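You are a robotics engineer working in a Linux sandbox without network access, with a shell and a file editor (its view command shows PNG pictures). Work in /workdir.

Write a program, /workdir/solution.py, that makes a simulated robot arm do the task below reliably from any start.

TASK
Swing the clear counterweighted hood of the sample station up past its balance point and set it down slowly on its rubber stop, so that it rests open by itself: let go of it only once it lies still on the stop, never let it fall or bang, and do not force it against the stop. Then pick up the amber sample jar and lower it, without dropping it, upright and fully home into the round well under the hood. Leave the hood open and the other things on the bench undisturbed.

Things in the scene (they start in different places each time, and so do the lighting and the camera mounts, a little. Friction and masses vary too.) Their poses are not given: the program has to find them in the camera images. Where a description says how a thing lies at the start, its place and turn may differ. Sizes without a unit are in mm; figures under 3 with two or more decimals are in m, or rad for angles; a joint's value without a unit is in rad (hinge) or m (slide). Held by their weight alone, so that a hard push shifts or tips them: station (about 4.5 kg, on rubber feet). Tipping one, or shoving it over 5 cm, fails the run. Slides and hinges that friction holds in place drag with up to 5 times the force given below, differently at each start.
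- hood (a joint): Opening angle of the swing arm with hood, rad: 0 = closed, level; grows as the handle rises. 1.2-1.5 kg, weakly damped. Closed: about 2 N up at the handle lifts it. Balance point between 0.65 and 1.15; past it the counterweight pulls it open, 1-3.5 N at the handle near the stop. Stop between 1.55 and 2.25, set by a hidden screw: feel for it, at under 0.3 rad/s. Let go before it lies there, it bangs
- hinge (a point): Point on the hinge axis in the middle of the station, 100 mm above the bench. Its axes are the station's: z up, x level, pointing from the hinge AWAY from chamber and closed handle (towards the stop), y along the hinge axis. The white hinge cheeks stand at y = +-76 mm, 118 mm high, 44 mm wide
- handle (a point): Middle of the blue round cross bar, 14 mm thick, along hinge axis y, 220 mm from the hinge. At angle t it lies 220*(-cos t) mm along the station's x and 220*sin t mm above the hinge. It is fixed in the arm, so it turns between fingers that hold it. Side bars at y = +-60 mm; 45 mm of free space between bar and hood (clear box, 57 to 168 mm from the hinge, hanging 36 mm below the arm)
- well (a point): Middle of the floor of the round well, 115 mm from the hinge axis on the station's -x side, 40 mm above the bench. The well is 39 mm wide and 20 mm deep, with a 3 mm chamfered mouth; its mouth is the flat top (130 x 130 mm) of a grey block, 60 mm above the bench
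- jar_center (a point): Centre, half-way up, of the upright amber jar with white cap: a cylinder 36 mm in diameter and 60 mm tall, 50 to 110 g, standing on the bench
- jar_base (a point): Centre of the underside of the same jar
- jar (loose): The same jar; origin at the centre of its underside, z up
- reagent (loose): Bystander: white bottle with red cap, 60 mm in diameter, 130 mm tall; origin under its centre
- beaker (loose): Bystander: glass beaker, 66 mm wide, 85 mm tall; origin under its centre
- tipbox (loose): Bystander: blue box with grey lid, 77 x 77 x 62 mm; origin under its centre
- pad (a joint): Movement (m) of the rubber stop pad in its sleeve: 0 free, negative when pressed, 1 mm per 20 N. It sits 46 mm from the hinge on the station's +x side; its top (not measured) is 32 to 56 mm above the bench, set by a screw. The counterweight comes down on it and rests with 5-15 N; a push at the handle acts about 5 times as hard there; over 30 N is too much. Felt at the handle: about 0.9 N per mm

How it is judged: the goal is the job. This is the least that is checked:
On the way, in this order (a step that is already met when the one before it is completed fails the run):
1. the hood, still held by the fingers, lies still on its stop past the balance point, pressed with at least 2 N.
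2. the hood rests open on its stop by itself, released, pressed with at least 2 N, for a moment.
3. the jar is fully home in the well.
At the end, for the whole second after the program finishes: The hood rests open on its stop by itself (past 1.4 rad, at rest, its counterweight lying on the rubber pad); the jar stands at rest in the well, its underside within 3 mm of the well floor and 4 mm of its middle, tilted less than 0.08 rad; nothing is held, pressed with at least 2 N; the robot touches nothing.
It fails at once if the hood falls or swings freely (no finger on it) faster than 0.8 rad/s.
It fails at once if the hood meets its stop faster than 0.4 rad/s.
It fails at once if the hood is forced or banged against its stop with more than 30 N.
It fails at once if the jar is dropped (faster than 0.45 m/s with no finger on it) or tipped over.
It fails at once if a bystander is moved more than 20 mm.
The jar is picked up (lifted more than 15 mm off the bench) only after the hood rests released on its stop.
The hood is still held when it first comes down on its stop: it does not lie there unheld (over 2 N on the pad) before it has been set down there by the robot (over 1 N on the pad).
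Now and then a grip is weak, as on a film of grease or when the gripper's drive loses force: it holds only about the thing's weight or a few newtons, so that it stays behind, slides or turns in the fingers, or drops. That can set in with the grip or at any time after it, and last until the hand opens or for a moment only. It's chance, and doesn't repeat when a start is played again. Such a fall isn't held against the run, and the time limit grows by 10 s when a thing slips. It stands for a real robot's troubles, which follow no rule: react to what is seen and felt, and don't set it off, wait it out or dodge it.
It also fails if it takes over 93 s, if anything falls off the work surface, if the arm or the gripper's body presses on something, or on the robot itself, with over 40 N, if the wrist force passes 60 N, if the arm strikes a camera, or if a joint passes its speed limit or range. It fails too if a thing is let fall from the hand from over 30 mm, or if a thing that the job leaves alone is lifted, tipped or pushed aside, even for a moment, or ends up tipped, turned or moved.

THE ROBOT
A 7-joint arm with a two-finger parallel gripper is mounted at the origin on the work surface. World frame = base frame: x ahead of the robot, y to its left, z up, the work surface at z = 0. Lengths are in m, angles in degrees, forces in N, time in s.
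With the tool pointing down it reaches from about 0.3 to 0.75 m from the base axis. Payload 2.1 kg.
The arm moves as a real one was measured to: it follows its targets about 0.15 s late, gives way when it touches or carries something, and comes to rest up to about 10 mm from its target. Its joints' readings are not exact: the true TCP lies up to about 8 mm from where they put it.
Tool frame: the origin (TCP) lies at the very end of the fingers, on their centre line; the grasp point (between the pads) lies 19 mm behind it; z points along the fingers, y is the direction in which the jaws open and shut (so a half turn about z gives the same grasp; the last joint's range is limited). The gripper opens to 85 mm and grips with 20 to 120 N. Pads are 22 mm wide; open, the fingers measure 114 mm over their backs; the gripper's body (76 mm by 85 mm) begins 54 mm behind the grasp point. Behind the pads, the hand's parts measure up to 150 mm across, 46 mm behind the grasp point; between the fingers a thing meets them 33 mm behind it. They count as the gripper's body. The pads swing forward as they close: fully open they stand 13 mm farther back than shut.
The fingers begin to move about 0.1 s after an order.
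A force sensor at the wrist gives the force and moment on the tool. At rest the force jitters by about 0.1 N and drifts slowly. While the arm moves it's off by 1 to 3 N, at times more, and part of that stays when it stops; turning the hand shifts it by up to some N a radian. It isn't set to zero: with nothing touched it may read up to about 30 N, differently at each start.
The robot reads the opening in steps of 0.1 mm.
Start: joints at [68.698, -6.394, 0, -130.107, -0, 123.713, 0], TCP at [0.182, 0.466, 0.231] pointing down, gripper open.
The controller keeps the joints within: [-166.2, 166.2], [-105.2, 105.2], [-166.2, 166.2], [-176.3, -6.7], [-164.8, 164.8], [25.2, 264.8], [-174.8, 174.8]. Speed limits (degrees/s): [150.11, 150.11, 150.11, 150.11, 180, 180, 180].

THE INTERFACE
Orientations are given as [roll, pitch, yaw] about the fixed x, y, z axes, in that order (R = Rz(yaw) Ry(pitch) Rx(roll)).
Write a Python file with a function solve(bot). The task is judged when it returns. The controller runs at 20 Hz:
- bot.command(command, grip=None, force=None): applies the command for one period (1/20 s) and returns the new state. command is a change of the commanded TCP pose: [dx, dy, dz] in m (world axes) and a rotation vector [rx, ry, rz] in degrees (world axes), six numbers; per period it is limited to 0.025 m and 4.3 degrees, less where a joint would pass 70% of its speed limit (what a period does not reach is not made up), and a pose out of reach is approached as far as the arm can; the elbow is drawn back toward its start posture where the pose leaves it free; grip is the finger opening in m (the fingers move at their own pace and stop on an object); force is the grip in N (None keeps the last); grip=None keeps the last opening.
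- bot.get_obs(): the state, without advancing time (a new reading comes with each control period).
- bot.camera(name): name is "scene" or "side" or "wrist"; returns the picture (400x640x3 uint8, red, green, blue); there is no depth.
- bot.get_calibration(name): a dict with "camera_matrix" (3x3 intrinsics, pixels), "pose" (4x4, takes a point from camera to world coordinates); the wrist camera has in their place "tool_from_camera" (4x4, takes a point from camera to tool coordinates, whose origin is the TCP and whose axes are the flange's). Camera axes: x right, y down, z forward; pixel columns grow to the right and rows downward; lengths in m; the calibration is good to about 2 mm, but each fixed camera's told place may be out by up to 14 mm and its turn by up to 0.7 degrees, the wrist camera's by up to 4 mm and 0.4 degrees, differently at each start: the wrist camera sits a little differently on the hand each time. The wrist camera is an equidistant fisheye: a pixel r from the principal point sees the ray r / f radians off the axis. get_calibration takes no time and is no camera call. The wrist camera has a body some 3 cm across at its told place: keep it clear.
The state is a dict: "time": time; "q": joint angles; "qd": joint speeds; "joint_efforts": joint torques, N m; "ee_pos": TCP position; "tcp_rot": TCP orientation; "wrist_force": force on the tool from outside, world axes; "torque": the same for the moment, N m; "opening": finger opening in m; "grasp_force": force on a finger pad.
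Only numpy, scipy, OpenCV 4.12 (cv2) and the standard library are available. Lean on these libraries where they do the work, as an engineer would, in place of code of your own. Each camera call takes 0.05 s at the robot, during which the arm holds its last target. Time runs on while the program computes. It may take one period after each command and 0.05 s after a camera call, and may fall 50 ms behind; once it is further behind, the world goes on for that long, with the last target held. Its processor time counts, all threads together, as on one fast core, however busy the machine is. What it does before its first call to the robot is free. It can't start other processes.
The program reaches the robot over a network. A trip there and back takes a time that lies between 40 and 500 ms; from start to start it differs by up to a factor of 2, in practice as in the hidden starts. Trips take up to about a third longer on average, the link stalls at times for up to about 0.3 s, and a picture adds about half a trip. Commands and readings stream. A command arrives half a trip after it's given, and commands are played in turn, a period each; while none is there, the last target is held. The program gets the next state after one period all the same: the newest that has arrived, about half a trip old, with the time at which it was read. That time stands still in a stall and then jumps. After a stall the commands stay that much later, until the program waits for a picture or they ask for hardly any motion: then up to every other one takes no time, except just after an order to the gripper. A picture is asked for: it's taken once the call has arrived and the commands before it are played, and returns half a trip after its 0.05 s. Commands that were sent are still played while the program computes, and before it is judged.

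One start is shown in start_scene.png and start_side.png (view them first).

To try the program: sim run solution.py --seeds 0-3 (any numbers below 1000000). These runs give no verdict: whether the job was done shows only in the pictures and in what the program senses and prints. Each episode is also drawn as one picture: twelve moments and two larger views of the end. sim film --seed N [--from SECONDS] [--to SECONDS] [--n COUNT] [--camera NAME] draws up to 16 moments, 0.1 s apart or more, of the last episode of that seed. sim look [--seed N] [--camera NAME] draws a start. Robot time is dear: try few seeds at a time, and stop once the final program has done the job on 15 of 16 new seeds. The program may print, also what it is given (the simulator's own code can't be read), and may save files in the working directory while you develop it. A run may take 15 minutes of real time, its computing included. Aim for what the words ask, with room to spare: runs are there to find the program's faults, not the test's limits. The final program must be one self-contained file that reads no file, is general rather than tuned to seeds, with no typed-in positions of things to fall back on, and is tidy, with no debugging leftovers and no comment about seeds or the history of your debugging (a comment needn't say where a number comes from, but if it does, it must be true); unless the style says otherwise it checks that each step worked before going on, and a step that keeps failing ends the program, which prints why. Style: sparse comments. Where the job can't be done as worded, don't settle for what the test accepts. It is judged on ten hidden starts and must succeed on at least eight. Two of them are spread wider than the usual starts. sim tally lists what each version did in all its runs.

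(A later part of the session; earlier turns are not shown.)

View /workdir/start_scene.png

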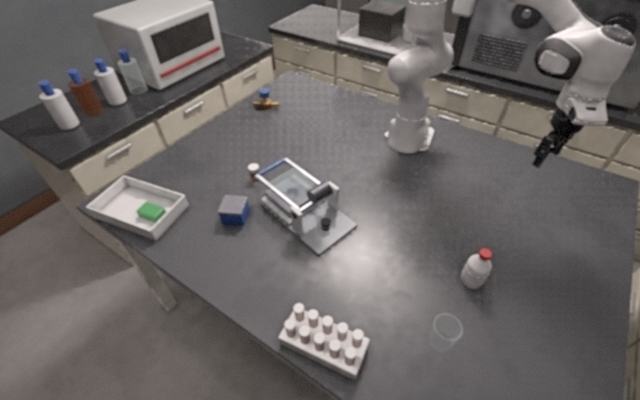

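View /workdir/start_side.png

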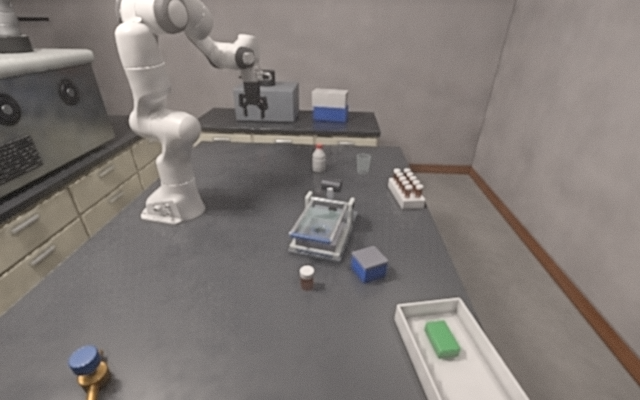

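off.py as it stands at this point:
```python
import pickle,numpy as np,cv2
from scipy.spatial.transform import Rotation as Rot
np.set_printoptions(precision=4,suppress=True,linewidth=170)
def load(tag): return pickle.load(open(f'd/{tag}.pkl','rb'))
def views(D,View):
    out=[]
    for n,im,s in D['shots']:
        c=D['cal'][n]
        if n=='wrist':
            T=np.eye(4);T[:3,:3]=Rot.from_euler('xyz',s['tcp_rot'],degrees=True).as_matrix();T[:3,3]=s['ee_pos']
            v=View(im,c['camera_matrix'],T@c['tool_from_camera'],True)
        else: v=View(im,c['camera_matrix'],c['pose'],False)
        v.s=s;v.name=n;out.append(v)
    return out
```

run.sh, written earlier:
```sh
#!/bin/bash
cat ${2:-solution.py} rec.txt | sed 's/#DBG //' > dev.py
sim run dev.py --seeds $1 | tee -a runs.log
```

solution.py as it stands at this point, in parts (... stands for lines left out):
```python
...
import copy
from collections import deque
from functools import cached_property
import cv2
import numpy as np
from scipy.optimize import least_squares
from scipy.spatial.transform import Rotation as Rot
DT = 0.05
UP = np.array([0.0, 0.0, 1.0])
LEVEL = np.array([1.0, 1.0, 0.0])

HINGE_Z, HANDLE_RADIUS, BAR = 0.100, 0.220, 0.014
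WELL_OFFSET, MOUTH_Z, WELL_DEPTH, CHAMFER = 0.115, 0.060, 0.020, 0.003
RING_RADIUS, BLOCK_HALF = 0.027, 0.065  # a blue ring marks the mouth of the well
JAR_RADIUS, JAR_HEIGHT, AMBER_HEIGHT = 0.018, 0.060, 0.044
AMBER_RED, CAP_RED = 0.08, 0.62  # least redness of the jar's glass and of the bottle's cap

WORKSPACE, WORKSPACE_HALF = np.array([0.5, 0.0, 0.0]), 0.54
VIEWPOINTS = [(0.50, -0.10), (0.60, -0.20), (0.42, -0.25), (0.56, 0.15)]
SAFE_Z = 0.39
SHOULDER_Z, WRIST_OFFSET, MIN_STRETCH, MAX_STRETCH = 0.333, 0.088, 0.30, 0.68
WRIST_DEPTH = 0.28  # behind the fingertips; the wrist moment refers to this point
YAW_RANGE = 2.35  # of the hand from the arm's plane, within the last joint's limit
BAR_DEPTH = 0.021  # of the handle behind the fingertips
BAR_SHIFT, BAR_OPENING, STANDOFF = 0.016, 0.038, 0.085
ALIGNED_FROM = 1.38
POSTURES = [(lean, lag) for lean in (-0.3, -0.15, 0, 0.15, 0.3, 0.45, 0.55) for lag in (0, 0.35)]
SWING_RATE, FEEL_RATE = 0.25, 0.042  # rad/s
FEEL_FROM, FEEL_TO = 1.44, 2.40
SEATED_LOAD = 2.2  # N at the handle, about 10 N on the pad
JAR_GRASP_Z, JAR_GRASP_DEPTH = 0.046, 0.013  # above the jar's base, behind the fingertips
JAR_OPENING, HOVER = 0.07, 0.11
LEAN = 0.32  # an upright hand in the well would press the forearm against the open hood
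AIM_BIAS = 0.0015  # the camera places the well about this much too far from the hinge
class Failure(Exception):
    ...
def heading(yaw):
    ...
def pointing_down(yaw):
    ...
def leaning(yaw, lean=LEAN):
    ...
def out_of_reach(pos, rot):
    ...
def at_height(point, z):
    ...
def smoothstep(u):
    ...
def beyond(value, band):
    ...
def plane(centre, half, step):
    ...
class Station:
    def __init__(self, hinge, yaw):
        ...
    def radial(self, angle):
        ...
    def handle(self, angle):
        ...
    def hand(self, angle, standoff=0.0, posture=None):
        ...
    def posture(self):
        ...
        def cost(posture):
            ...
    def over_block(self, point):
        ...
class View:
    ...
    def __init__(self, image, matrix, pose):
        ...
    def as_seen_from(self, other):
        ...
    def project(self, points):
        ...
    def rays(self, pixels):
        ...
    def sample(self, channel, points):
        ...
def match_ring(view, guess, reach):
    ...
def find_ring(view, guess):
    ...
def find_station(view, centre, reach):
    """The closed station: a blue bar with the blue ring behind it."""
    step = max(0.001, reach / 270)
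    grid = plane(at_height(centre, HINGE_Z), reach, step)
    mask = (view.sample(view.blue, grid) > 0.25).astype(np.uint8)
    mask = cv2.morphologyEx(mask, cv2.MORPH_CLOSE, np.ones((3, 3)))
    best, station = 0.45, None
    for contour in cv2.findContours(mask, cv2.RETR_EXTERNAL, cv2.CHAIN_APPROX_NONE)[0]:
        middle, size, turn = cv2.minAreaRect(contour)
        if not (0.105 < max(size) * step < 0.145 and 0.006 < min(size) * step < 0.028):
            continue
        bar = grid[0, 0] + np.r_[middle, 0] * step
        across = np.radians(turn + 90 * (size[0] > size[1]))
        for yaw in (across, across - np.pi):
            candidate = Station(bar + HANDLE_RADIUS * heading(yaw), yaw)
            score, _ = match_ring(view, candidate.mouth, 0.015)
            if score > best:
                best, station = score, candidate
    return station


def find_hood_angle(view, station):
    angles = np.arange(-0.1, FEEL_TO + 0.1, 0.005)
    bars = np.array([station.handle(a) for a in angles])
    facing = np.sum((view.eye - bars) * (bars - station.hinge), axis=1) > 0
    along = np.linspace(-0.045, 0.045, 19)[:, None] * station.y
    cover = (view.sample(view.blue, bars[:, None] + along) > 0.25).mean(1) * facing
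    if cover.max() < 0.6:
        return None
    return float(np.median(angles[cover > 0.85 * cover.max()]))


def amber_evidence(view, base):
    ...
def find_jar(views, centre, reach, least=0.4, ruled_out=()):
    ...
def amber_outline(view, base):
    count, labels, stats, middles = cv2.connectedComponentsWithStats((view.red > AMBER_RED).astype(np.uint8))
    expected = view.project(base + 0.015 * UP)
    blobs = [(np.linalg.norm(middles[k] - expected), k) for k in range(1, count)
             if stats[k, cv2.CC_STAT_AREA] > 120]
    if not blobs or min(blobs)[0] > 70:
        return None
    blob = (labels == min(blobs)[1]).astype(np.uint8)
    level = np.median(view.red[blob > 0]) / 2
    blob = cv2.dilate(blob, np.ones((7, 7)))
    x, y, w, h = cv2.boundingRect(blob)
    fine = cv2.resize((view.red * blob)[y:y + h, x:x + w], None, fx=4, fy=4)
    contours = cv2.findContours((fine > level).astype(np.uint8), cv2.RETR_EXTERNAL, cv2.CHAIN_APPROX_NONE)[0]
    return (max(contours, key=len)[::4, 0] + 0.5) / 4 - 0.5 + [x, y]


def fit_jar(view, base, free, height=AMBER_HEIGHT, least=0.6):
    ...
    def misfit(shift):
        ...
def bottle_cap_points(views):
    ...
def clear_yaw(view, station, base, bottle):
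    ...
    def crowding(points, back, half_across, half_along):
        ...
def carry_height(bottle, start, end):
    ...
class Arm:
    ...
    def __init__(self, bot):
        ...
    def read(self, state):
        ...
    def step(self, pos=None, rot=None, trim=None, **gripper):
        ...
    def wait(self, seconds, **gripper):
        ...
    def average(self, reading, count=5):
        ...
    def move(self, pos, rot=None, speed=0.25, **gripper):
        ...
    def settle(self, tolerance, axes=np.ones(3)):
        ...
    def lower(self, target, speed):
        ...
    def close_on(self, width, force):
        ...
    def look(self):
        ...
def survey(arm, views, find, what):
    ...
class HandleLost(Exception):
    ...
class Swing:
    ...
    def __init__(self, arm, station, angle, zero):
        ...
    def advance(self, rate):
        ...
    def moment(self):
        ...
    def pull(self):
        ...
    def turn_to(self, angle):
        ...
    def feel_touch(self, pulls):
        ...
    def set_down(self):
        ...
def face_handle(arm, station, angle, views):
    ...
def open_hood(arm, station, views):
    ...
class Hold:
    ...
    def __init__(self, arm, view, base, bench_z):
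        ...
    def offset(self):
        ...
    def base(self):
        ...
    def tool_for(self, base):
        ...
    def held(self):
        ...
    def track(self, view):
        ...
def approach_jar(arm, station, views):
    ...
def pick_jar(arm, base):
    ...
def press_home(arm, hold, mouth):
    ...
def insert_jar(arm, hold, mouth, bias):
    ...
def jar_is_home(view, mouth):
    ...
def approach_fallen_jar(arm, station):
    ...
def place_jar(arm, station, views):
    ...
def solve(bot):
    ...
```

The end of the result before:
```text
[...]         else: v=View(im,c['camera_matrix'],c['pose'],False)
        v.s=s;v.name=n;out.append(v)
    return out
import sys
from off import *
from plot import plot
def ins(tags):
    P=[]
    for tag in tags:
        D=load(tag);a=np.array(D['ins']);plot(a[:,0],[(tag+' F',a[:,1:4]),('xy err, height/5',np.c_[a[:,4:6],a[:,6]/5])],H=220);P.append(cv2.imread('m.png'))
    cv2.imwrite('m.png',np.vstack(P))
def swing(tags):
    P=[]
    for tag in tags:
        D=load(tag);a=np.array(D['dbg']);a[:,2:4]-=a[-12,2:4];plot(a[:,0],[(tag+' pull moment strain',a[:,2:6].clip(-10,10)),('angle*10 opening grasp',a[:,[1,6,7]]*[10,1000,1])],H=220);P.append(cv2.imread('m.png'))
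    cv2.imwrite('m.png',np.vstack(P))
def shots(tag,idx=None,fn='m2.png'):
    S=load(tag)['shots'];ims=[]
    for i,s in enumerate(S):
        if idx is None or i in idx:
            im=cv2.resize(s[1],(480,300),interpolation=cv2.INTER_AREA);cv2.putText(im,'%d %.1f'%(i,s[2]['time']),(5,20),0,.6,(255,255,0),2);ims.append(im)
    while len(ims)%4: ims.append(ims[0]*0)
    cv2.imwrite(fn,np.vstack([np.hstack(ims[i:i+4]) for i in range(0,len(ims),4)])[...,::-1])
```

```bash
cd /workdir && ./run.sh 106 work.py; ls d | wc -l
```

```bash
cd /workdir && python3 - <<'E'
import cv2,numpy as np
ims=[cv2.imread(f'pics/film_46_{s}.png') for s in (104,105,107)]
out=[]
for im in ims:
    out.append(np.hstack([cv2.resize(im[0:225,0:300],(450,338)),cv2.resize(im[450:675,900:1200],(450,338)),cv2.resize(im[675:],(900,338))]))
cv2.imwrite('m.png',np.vstack(out))
E
```

View /workdir/m.png

```text
seed 106: ran (36.17 s, 0.07 s of it while the program computed)
  peaks (forces smoothed over 0.04 s; joint_speed as a share of its limit): {'wrist_N': 9.05, 'joint_speed': 0.49}
  printed:
    held 11.825 [ 0.5495 -0.0132  0.1   ] 1.5350971850146025 (0, 0)
      load 25.05 1.671 2.19
      load 25.8 1.677 3.04
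    down 26.55 [-0.0072  0.0015  0.0071]
    angle 28.9833 1.6325000000000016 1.677462568566281
       cand [ 0.384 -0.406  0.   ] 0.67
       cand [ 0.576 -0.04   0.   ] 0.25
       cand [ 0.524 -0.038  0.   ] 0.19
       cand [ 0.384 -0.408  0.   ] 0.68
       cand [0.602 0.066 0.   ] 0.25
       cand [ 0.414 -0.02   0.   ] 0.25
       cand [ 0.39  -0.394  0.   ] 0.56
       cand [ 0.334 -0.436  0.   ] 0.25
    yaw 1.5350971850146025 1.5350971850146025 [ 0.39  -0.394  0.   ]
    stopped: cannot get a firm grip on the jar
    tag 218950
seed 106 drawn, picture: /workdir/pics/film_47_106.png
1 run
35
```

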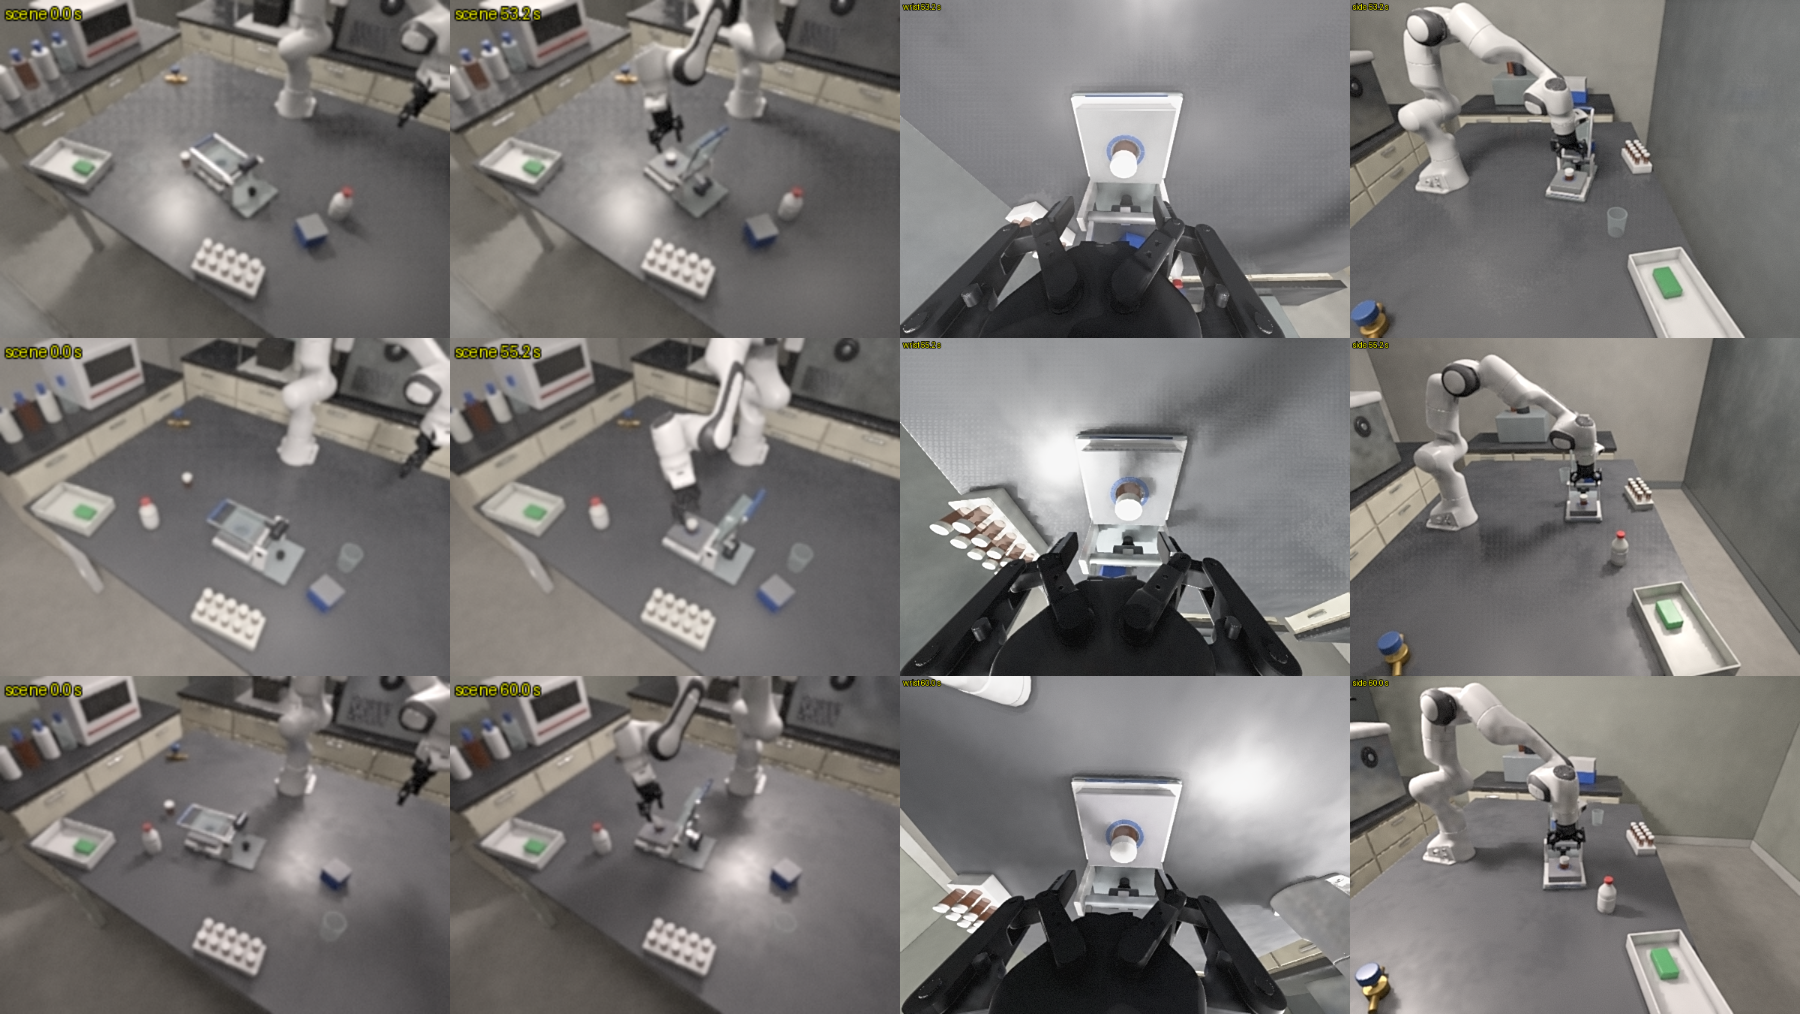

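```bash
cd /workdir && cat > t20.py <<'E'
from off import *
import solution as S
def V(D):
    out=[]
    for n,im,s in D['shots']:
        if n!='wrist': continue
        c=D['cal'][n]
        T=np.eye(4);T[:3,:3]=Rot.from_euler('xyz',s['tcp_rot'],degrees=True).as_matrix();T[:3,3]=s['ee_pos']
        v=S.View(im,c['camera_matrix'],T@c['tool_from_camera']);v.s=s;v.im=im;out.append(v)
    return out
if __name__=='__main__':
    vs=V(load('218950'));base=np.array([.39,-.394,0]);rows=[]
    for v in vs[-4:-1]:
        c=v.project(base+[0,0,.025]).astype(int);sl=np.s_[c[1]-50:c[1]+50,c[0]-50:c[0]+50]
        r=(v.red[sl]*1500+60).clip(0,255).astype(np.uint8)
        rows.append(cv2.resize(np.hstack([v.im[sl][...,::-1],np.dstack([r]*3)]),None,fx=4,fy=4,interpolation=0))
        p=v.project(base+[0,0,.005]).astype(int)
        print(v.im[p[1]-20:p[1]+20:3,p[0]].tolist(), v.red[p[1]-20:p[1]+20:3,p[0]])
    cv2.imwrite('m.png',np.vstack(rows))
E
python3 t20.py
```

View /workdir/m.png

```text
[[109, 107, 109], [121, 117, 116], [112, 102, 99], [114, 103, 99], [111, 103, 99], [126, 121, 118], [254, 252, 250], [246, 245, 244], [245, 245, 244], [246, 245, 244], [246, 245, 245], [246, 246, 245], [246, 245, 244], [246, 246, 245]] [ 0.0063  0.0232  0.0686  0.0779  0.0577  0.0248  0.0018 -0.0029 -0.0046 -0.002  -0.0024 -0.0049 -0.0019 -0.0043]
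[[130, 122, 120], [128, 116, 113], [133, 121, 117], [138, 125, 121], [140, 127, 123], [145, 132, 128], [146, 133, 129], [148, 135, 131], [151, 138, 134], [155, 142, 138], [158, 148, 144], [132, 127, 124], [136, 133, 131], [139, 136, 133]] [0.0449 0.0744 0.0767 0.0781 0.075  0.0733 0.0729 0.0722 0.0706 0.0673 0.05   0.0262 0.0133 0.0138]
[[136, 129, 128], [125, 113, 110], [133, 120, 116], [134, 121, 117], [138, 125, 121], [144, 131, 127], [147, 134, 130], [151, 137, 134], [153, 140, 136], [157, 144, 140], [162, 151, 147], [140, 136, 132], [141, 137, 135], [142, 138, 136]] [0.0408 0.0769 0.0811 0.0783 0.0773 0.0753 0.0751 0.0746 0.0704 0.0674 0.0528 0.0236 0.0148 0.0147]
```

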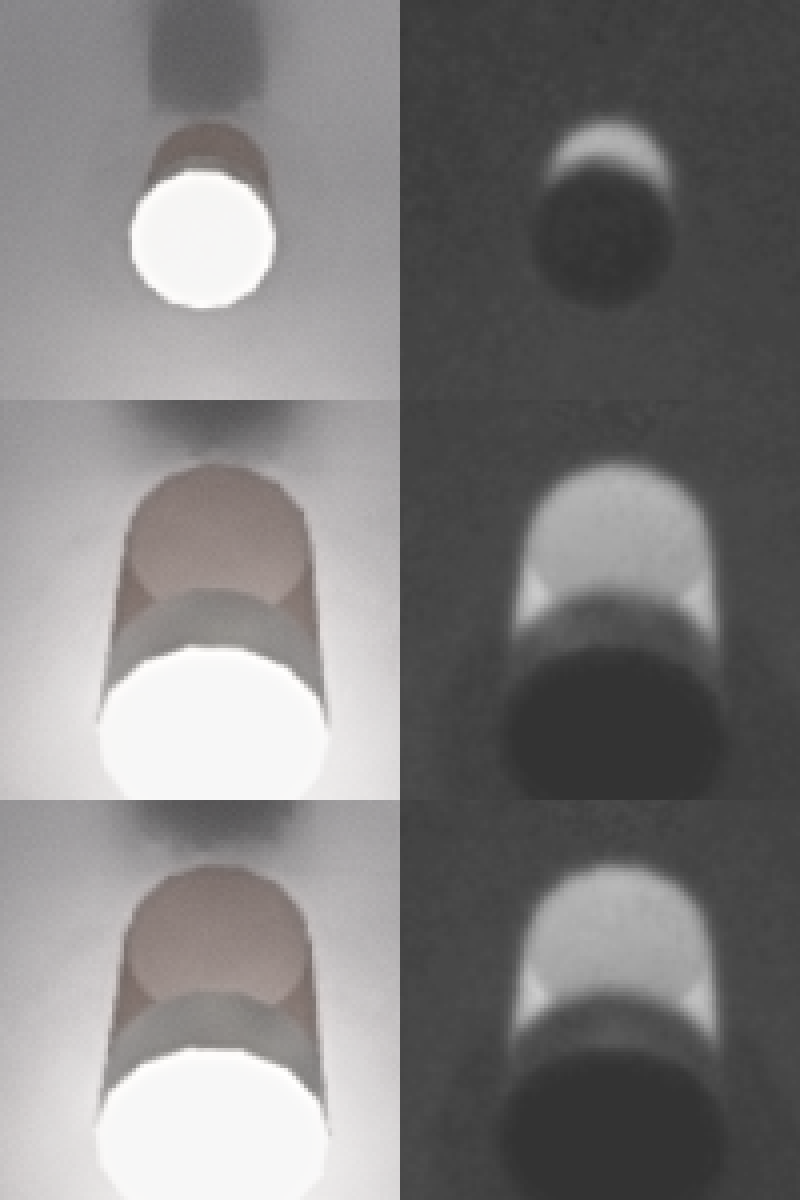

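```bash
cd /workdir && cat > t21.py <<'E'
from t20 import *
import glob,os
UP=S.UP
def cases(tag):
    vs=V(load(tag));out=[];first=None
    for i,v in enumerate(vs):
        R=Rot.from_euler('xyz',v.s['tcp_rot'],degrees=True);p=np.array(v.s['ee_pos']);op=v.s['opening']
        tilt=np.arccos(-R.apply(UP)[2])
        if abs(tilt-.32)>.04: continue
        if abs(op-.07)<.004 and abs(p[2]-.11)<.02: out.append(('hover',i,v,S.at_height(p,0),'xyz'));first=None
        elif abs(op-.036)<.003:
            if first is None: first=v;b=p-R.apply(.013*UP)-.046*UP;out.append(('grip',i,v,b,'xy'))
            else: out.append(('track',i,v.as_seen_from(first),b,'z'))
    return vs,out
TAGS=[os.path.basename(f)[:-4] for f in sorted(glob.glob('d/*.pkl'),key=os.path.getmtime)]
if __name__=='__main__':
  for tag in TAGS:
    try: vs,cs=cases(tag)
    except Exception as e: print(tag,e);continue
    row=[]
    for k,i,v,b,f in cs:
        c=v.project(b+.015*UP);y,x=np.ogrid[:400,:640];d=np.hypot(x-c[0],y-c[1])
        rad=v.focal[0]*.018/np.linalg.norm(v.eye-b-.015*UP)
        row.append('%s %.2f/%.3f'%(k[0],np.percentile(v.red[d<rad],75),np.percentile(v.red[(d>2*rad)&(d<3*rad)],90)))
    print(tag,' | '.join(row))
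E
python3 t21.py
```

```text
probe not enough values to unpack (expected 3, got 2)
852015 
477450 
380830 
709180 
526490 
062830 
206562 
866939 
117085 
157032 
179840 
642966 g 0.31/0.011 | t 0.31/0.011 | t 0.25/0.011 | t 0.27/0.011 | t 0.31/0.011
499511 g 0.23/0.011 | t 0.22/0.011 | t 0.19/0.013 | t 0.19/0.013 | t 0.21/0.013
885506 g 0.16/0.015 | t 0.18/0.013 | t 0.13/0.014 | t 0.14/0.016 | t 0.16/0.017
356478 g 0.30/0.009 | t 0.30/0.009 | t 0.27/0.009 | t 0.28/0.009 | t 0.26/0.008 | t 0.26/0.008 | t 0.27/0.008
519058 h 0.17/0.007 | g 0.28/0.012 | t 0.28/0.011 | t 0.21/0.012 | t 0.21/0.012 | t 0.22/0.012
547065 h 0.14/0.007 | g 0.21/0.008 | t 0.20/0.008 | t 0.20/0.004 | t 0.21/0.004 | t 0.27/0.003
161912 h 0.25/0.002 | g 0.30/0.001 | t 0.29/0.001 | t 0.28/0.018 | t 0.28/0.017 | t 0.36/0.017
560671 h 0.14/0.005 | g 0.28/0.012 | t 0.28/0.012 | t 0.23/0.012 | t 0.22/0.012 | t 0.25/0.011
877036 h 0.17/0.005 | g 0.27/0.010 | t 0.25/0.010 | t 0.23/0.011 | t 0.24/0.011 | t 0.26/0.011
782038 h 0.11/0.013 | g 0.17/0.027 | t 0.14/0.027 | t 0.14/0.026 | t 0.15/0.027 | t 0.18/0.026
717712 h 0.13/0.008 | g 0.19/0.009 | t 0.18/0.009 | t 0.21/0.004 | t 0.23/0.004 | t 0.26/0.004
213758 h 0.12/0.006 | g 0.15/0.005 | t 0.14/0.006 | t 0.17/0.007 | t 0.18/0.005 | t 0.25/0.006
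023959 h 0.11/0.005 | g 0.17/0.007 | t 0.16/0.007 | t 0.23/0.018 | t 0.24/0.018 | t 0.28/0.017
662088 h 0.12/0.007 | g 0.19/0.008 | t 0.19/0.008 | t 0.19/0.010 | t 0.20/0.011 | t 0.23/0.011
282746 h 0.15/0.003 | g 0.23/0.002 | t 0.21/0.003 | t 0.22/0.025 | t 0.24/0.025 | t 0.28/0.025
898672 h 0.20/0.002 | g 0.27/0.005 | t 0.28/0.006 | t 0.30/0.017 | t 0.30/0.018 | t 0.32/0.017
588664 h 0.27/0.003 | g 0.32/0.009 | t 0.32/0.009
329728 h 0.17/0.007 | g 0.23/0.006 | t 0.22/0.007 | t 0.23/0.013 | t 0.24/0.013
995263 h 0.14/0.016 | g 0.22/0.017 | t 0.15/0.004 | h 0.14/0.005 | g 0.22/0.018 | t 0.21/0.017 | t 0.18/0.015 | t 0.22/0.016 | t 0.28/0.015
150689 h 0.23/0.007 | g 0.32/0.013 | t 0.32/0.013 | t 0.28/0.012 | t 0.28/0.012 | t 0.30/0.011
515650 h 0.20/0.001 | g 0.27/0.003 | t 0.26/0.003 | t 0.22/0.024 | t 0.26/0.025 | t 0.31/0.025
610434 h 0.13/0.008 | g 0.18/0.008 | t 0.18/0.008 | t 0.18/0.012 | t 0.22/0.011 | t 0.27/0.011
218950 h 0.07/0.008 | h 0.07/0.008 | h 0.07/0.008
```

```bash
cd /workdir && cat > t22.py <<'E'
from t21 import *
for tag in TAGS[1:]:
    try: vs,cs=cases(tag)
    except Exception: continue
    if not cs: continue
    true=S.at_height(cs[0][3],0);i0=cs[0][1]
    # survey views: high ones before the pick
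    sv=[v for v in vs[:i0] if v.s['ee_pos'][2]>0.33 and v.s['opening']>0.08]
    close=[v for v in vs[:i0] if abs(v.s['ee_pos'][2]-.23)<.015 and v.s['opening']>0.08][-1:]
    row=[]
    for th in (0.08,0.045):
        S.AMBER_RED=th
        def best(f):
            lo,hi=0,1
            for _ in range(6):
                m=(lo+hi)/2
                if f(m) is None: hi=m
                else: lo=m
            return lo
        row.append('true %.2f false %.2f close %.2f'%(best(lambda m:S.find_jar(sv,true,0.025,m)),best(lambda m:S.find_jar(sv,S.WORKSPACE,S.WORKSPACE_HALF,m,[true])),best(lambda m:S.find_jar(close,true,0.05,m))))
    st=S.find_station(vs[0],S.WORKSPACE,S.WORKSPACE_HALF)
    if st is not None:
        al=np.linspace(-.04,.04,9)[:,None]*st.y
        bl=[np.median(v.sample(v.blue,(st.handle(0)+np.linspace(-.015,.015,31)[:,None,None]*st.x+al)).max(0)) for v in vs[:2]]
        row.append('bar %.2f %.2f ring %.2f %.2f'%(*bl,S.match_ring(vs[0],st.mouth,.015)[0],S.match_ring(vs[1],st.mouth,.015)[0]))
    print(tag,len(sv),' | '.join(row))
E
python3 t22.py
```

```text
642966 3 true 0.86 false 0.19 close 0.00 | true 0.86 false 0.19 close 0.00 | bar 0.41 0.53 ring 0.86 0.88
499511 3 true 0.86 false 0.28 close 0.00 | true 0.86 false 0.28 close 0.00 | bar 0.30 0.42 ring 0.84 0.88
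885506 3 true 0.73 false 0.20 close 0.00 | true 0.73 false 0.20 close 0.00 | bar 0.40 0.40 ring 0.84 0.85
356478 3 true 0.81 false 0.22 close 0.00 | true 0.81 false 0.22 close 0.00 | bar 0.35 0.38 ring 0.84 0.88
519058 2 true 0.75 false 0.22 close 0.00 | true 0.75 false 0.22 close 0.00 | bar 0.38 0.49 ring 0.79 0.72
547065 2 true 0.72 false 0.27 close 0.00 | true 0.72 false 0.27 close 0.00 | bar 0.40 0.44 ring 0.83 0.84
161912 2 true 0.66 false 0.00 close 0.00 | true 0.66 false 0.00 close 0.00 | bar 0.39 0.46 ring 0.84 0.65
560671 2 true 0.78 false 0.00 close 0.00 | true 0.78 false 0.00 close 0.00 | bar 0.40 0.49 ring 0.84 0.70
877036 2 true 0.78 false 0.23 close 0.00 | true 0.78 false 0.23 close 0.00 | bar 0.39 0.49 ring 0.82 0.86
782038 2 true 0.58 false 0.17 close 0.55 | true 0.83 false 0.17 close 0.78 | bar 0.28 0.42 ring 0.83 0.87
717712 2 true 0.81 false 0.19 close 0.83 | true 0.81 false 0.19 close 0.83 | bar 0.43 0.49 ring 0.84 0.70
213758 2 true 0.81 false 0.33 close 0.86 | true 0.81 false 0.33 close 0.86 | bar 0.42 0.49 ring 0.82 0.74
023959 2 true 0.81 false 0.22 close 0.77 | true 0.81 false 0.22 close 0.77 | bar 0.39 0.42 ring 0.83 0.71
662088 2 true 0.70 false 0.22 close 0.89 | true 0.70 false 0.22 close 0.89 | bar 0.37 0.44 ring 0.83 0.86
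282746 1 true 0.84 false 0.00 close 0.78 | true 0.84 false 0.00 close 0.78 | bar 0.37 0.50 ring 0.84 0.88
898672 2 true 0.66 false 0.31 close 0.84 | true 0.66 false 0.31 close 0.84 | bar 0.40 0.44 ring 0.86 0.84
588664 2 true 0.88 false 0.25 close 0.84 | true 0.88 false 0.25 close 0.84 | bar 0.35 0.37 ring 0.82 0.68
329728 2 true 0.66 false 0.00 close 0.81 | true 0.66 false 0.00 close 0.81 | bar 0.36 0.43 ring 0.84 0.72
995263 3 true 0.80 false 0.31 close 0.86 | true 0.80 false 0.31 close 0.86
150689 2 true 0.73 false 0.33 close 0.77 | true 0.73 false 0.33 close 0.77 | bar 0.41 0.46 ring 0.85 0.90
515650 2 true 0.73 false 0.25 close 0.83 | true 0.73 false 0.25 close 0.83 | bar 0.42 0.51 ring 0.81 0.85
610434 4 true 0.78 false 0.23 close 0.86 | true 0.78 false 0.23 close 0.86 | bar 0.42 0.48 ring 0.82 0.71
218950 2 true 0.66 false 0.23 close 0.53 | true 0.66 false 0.23 close 0.77 | bar 0.32 0.37 ring 0.86 0.90
```

```bash
cd /workdir && python3 - <<'E'
s=open('work.py').read()
def rep(a,b):
    global s
    assert s.count(a)==1,a
    s=s.replace(a,b)
rep('''AMBER_RED, CAP_RED = 0.08, 0.62  # least redness of the jar's glass and of the bottle's cap
''','''AMBER_RED, CAP_RED = 0.045, 0.62  # least redness of the jar's glass and of the bottle's cap
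BAR_BLUE = 0.25
''')
rep('(view.sample(view.blue, grid) > 0.25)','(view.sample(view.blue, grid) > BAR_BLUE)')
rep('+ along) > 0.25)','+ along) > BAR_BLUE)')
rep('''    count, labels, stats, middles = cv2.connectedComponentsWithStats((view.red > AMBER_RED).astype(np.uint8))
    expected = view.project(base + 0.015 * UP)
''','''    middle = base + 0.015 * UP
    # Glare that shines through the glass makes it pale, so the threshold follows the jar's own colour.
    strength = np.percentile(view.sample(view.red, plane(middle, 0.024, 0.002)), 90)
    mask = view.red > np.clip(strength / 2, 0.03, 0.08)
    count, labels, stats, middles = cv2.connectedComponentsWithStats(mask.astype(np.uint8))
    expected = view.project(middle)
''')
open('work.py','w').write(s)
E
cp solution.py old_sol.py; grep -v '#DBG' work.py > solution.py
cat > t23.py <<'E'
from t21 import *
import old_sol as O
for tag in TAGS[1:]:
    try: vs,cs=cases(tag)
    except Exception: continue
    if not cs: continue
    row=[]
    for k,i,v,b,f in cs:
        a,n=O.fit_jar(v,b,f),S.fit_jar(v,b,f)
        row.append(k[0]+('%.1f'%(1000*np.linalg.norm(a-n)) if a is not None and n is not None else str((a,n))))
    res=[]
    for th in (.25,.18,.13):
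        S.BAR_BLUE=th
        s0=S.find_station(vs[0],S.WORKSPACE,S.WORKSPACE_HALF)
        if s0 is None: res.append('None');continue
        s1=S.find_station(vs[1],s0.handle(0),.11)
        if s1 is None: res.append('None1');continue
        pv=[v for v in vs[2:cs[0][1]] if v.s['ee_pos'][2]>.3 and v.s['opening']>.06][:1]
        if th==.25: ref0,ref=s0,s1
        res.append('%.1f %.1f %.3f a=%s'%(1000*np.linalg.norm(s0.handle(0)-ref0.handle(0)),1000*np.linalg.norm(s1.handle(0)-ref.handle(0)),s1.yaw-ref.yaw,[round(S.find_hood_angle(v,s1) or -9,3) for v in pv]))
    if pv and res[0][0]!='N':
        S.BAR_BLUE=.25;v=pv[0];a=S.find_hood_angle(v,ref)
        if a: res.append('blue %.2f'%np.median(v.sample(v.blue,ref.handle(a)+np.linspace(-.045,.045,19)[None,:,None]*ref.y)))
    print(tag,' '.join(row),'||',' | '.join(res))
E
python3 t23.py
```

```text
642966 g0.0 t(None, None) t(None, None) t(None, None) t(None, None) || 0.0 0.0 0.000 a=[1.668] | 0.8 0.4 -0.001 a=[1.668] | 0.3 0.6 -0.004 a=[1.665] | blue 0.37
499511 g0.0 t0.0 t0.0 t0.0 t0.0 || 0.0 0.0 0.000 a=[1.775] | 3.3 0.3 0.000 a=[1.773] | 2.9 0.3 0.001 a=[1.768] | blue 0.33
885506 g0.0 t0.0 t0.0 t0.0 t0.0 || 0.0 0.0 0.000 a=[2.028] | 0.9 0.5 -0.006 a=[2.025] | 1.2 0.6 0.011 a=[2.025] | blue 0.38
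356478 g0.0 t0.0 t0.0 t(None, None) t0.0 t0.0 t(None, None) || 0.0 0.0 0.000 a=[1.938] | 3.0 0.0 -0.002 a=[1.938] | 3.9 0.2 -0.003 a=[1.935] | blue 0.35
519058 h0.0 g0.0 t0.0 t0.0 t0.0 t0.0 || None1 | None1 | None1
547065 h0.0 g0.0 t0.0 t(None, None) t(None, None) t0.0 || None1 | None1 | None1
161912 h0.0 g0.0 t0.0 t0.0 t0.0 t0.0 || None1 | None1 | None1
560671 h0.0 g0.0 t(None, None) t(None, None) t(None, None) t(None, None) || 0.0 0.0 0.000 a=[1.915] | None1 | None1 | blue 0.34
877036 h0.0 g0.0 t0.0 t0.0 t0.0 t0.0 || None1 | None1 | None1
782038 h0.6 g(None, None) t(None, None) t(None, None) t(None, None) t(None, None) || 0.0 0.0 0.000 a=[1.825] | None1 | None1 | blue 0.41
717712 h0.1 g0.0 t0.0 t0.0 t0.0 t0.0 || 0.0 0.0 0.000 a=[1.74] | 0.4 0.3 -0.004 a=[1.745] | None1 | blue 0.40
213758 h0.2 g0.0 t(None, None) t(None, None) t(None, None) t(None, None) || 0.0 0.0 0.000 a=[1.808] | 1.0 5.1 0.017 a=[1.808] | 1.0 5.0 0.003 a=[1.81] | blue 0.34
023959 h0.3 g0.0 t0.0 t0.0 t0.0 t0.0 || None1 | None1 | None1
662088 h0.1 g0.0 t0.0 t0.0 t0.0 t0.0 || 0.0 0.0 0.000 a=[1.835] | 0.1 0.5 -0.009 a=[1.838] | 0.8 0.1 -0.005 a=[1.835] | blue 0.28
282746 h0.0 g0.0 t(None, None) t(None, None) t(None, None) t(None, None) || 0.0 0.0 0.000 a=[2.163] | 0.2 0.2 0.001 a=[2.163] | 1.1 0.1 0.011 a=[2.163] | blue 0.45
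898672 h0.0 g0.0 t0.0 t0.0 t0.0 t0.0 || 0.0 0.0 0.000 a=[1.695] | 0.8 0.2 -0.001 a=[1.693] | 0.0 0.3 0.001 a=[1.693] | blue 0.42
588664 h0.0 g0.0 t(None, None) || 0.0 0.0 0.000 a=[2.12] | None1 | None1 | blue 0.39
329728 h0.0 g0.0 t0.0 t0.0 t0.0 || 0.0 0.0 0.000 a=[2.113] | 0.8 2.6 -0.022 a=[2.1] | 0.8 2.6 -0.022 a=[2.1] | blue 0.35
995263 h0.1 g0.0 t0.0 h0.1 g0.0 t0.0 t0.0 t0.0 t0.0 || None | None | None
150689 h0.0 g0.0 t0.0 t0.0 t0.0 t0.0 || 0.0 0.0 0.000 a=[1.705] | 1.4 0.5 -0.003 a=[1.703] | 0.3 0.9 -0.002 a=[1.703] | blue 0.39
515650 h0.0 g0.0 t0.0 t0.0 t0.0 t(None, None) || 0.0 0.0 0.000 a=[1.77] | 0.2 0.0 -0.000 a=[1.77] | 0.1 0.5 0.003 a=[1.77] | blue 0.43
610434 h0.2 g0.0 t0.0 t0.0 t0.0 t0.0 || 0.0 0.0 0.000 a=[1.773] | 1.0 0.0 0.006 a=[1.775] | None1 | blue 0.42
218950 h(None, array([ 0.388 , -0.3954,  0.0092])) h(None, array([ 0.3876, -0.395 ,  0.0079])) h(None, array([ 0.3875, -0.3953,  0.0082])) || 0.0 0.0 0.000 a=[1.633] | 2.0 0.3 0.001 a=[1.63] | 2.0 0.5 0.001 a=[1.628] | blue 0.31
```

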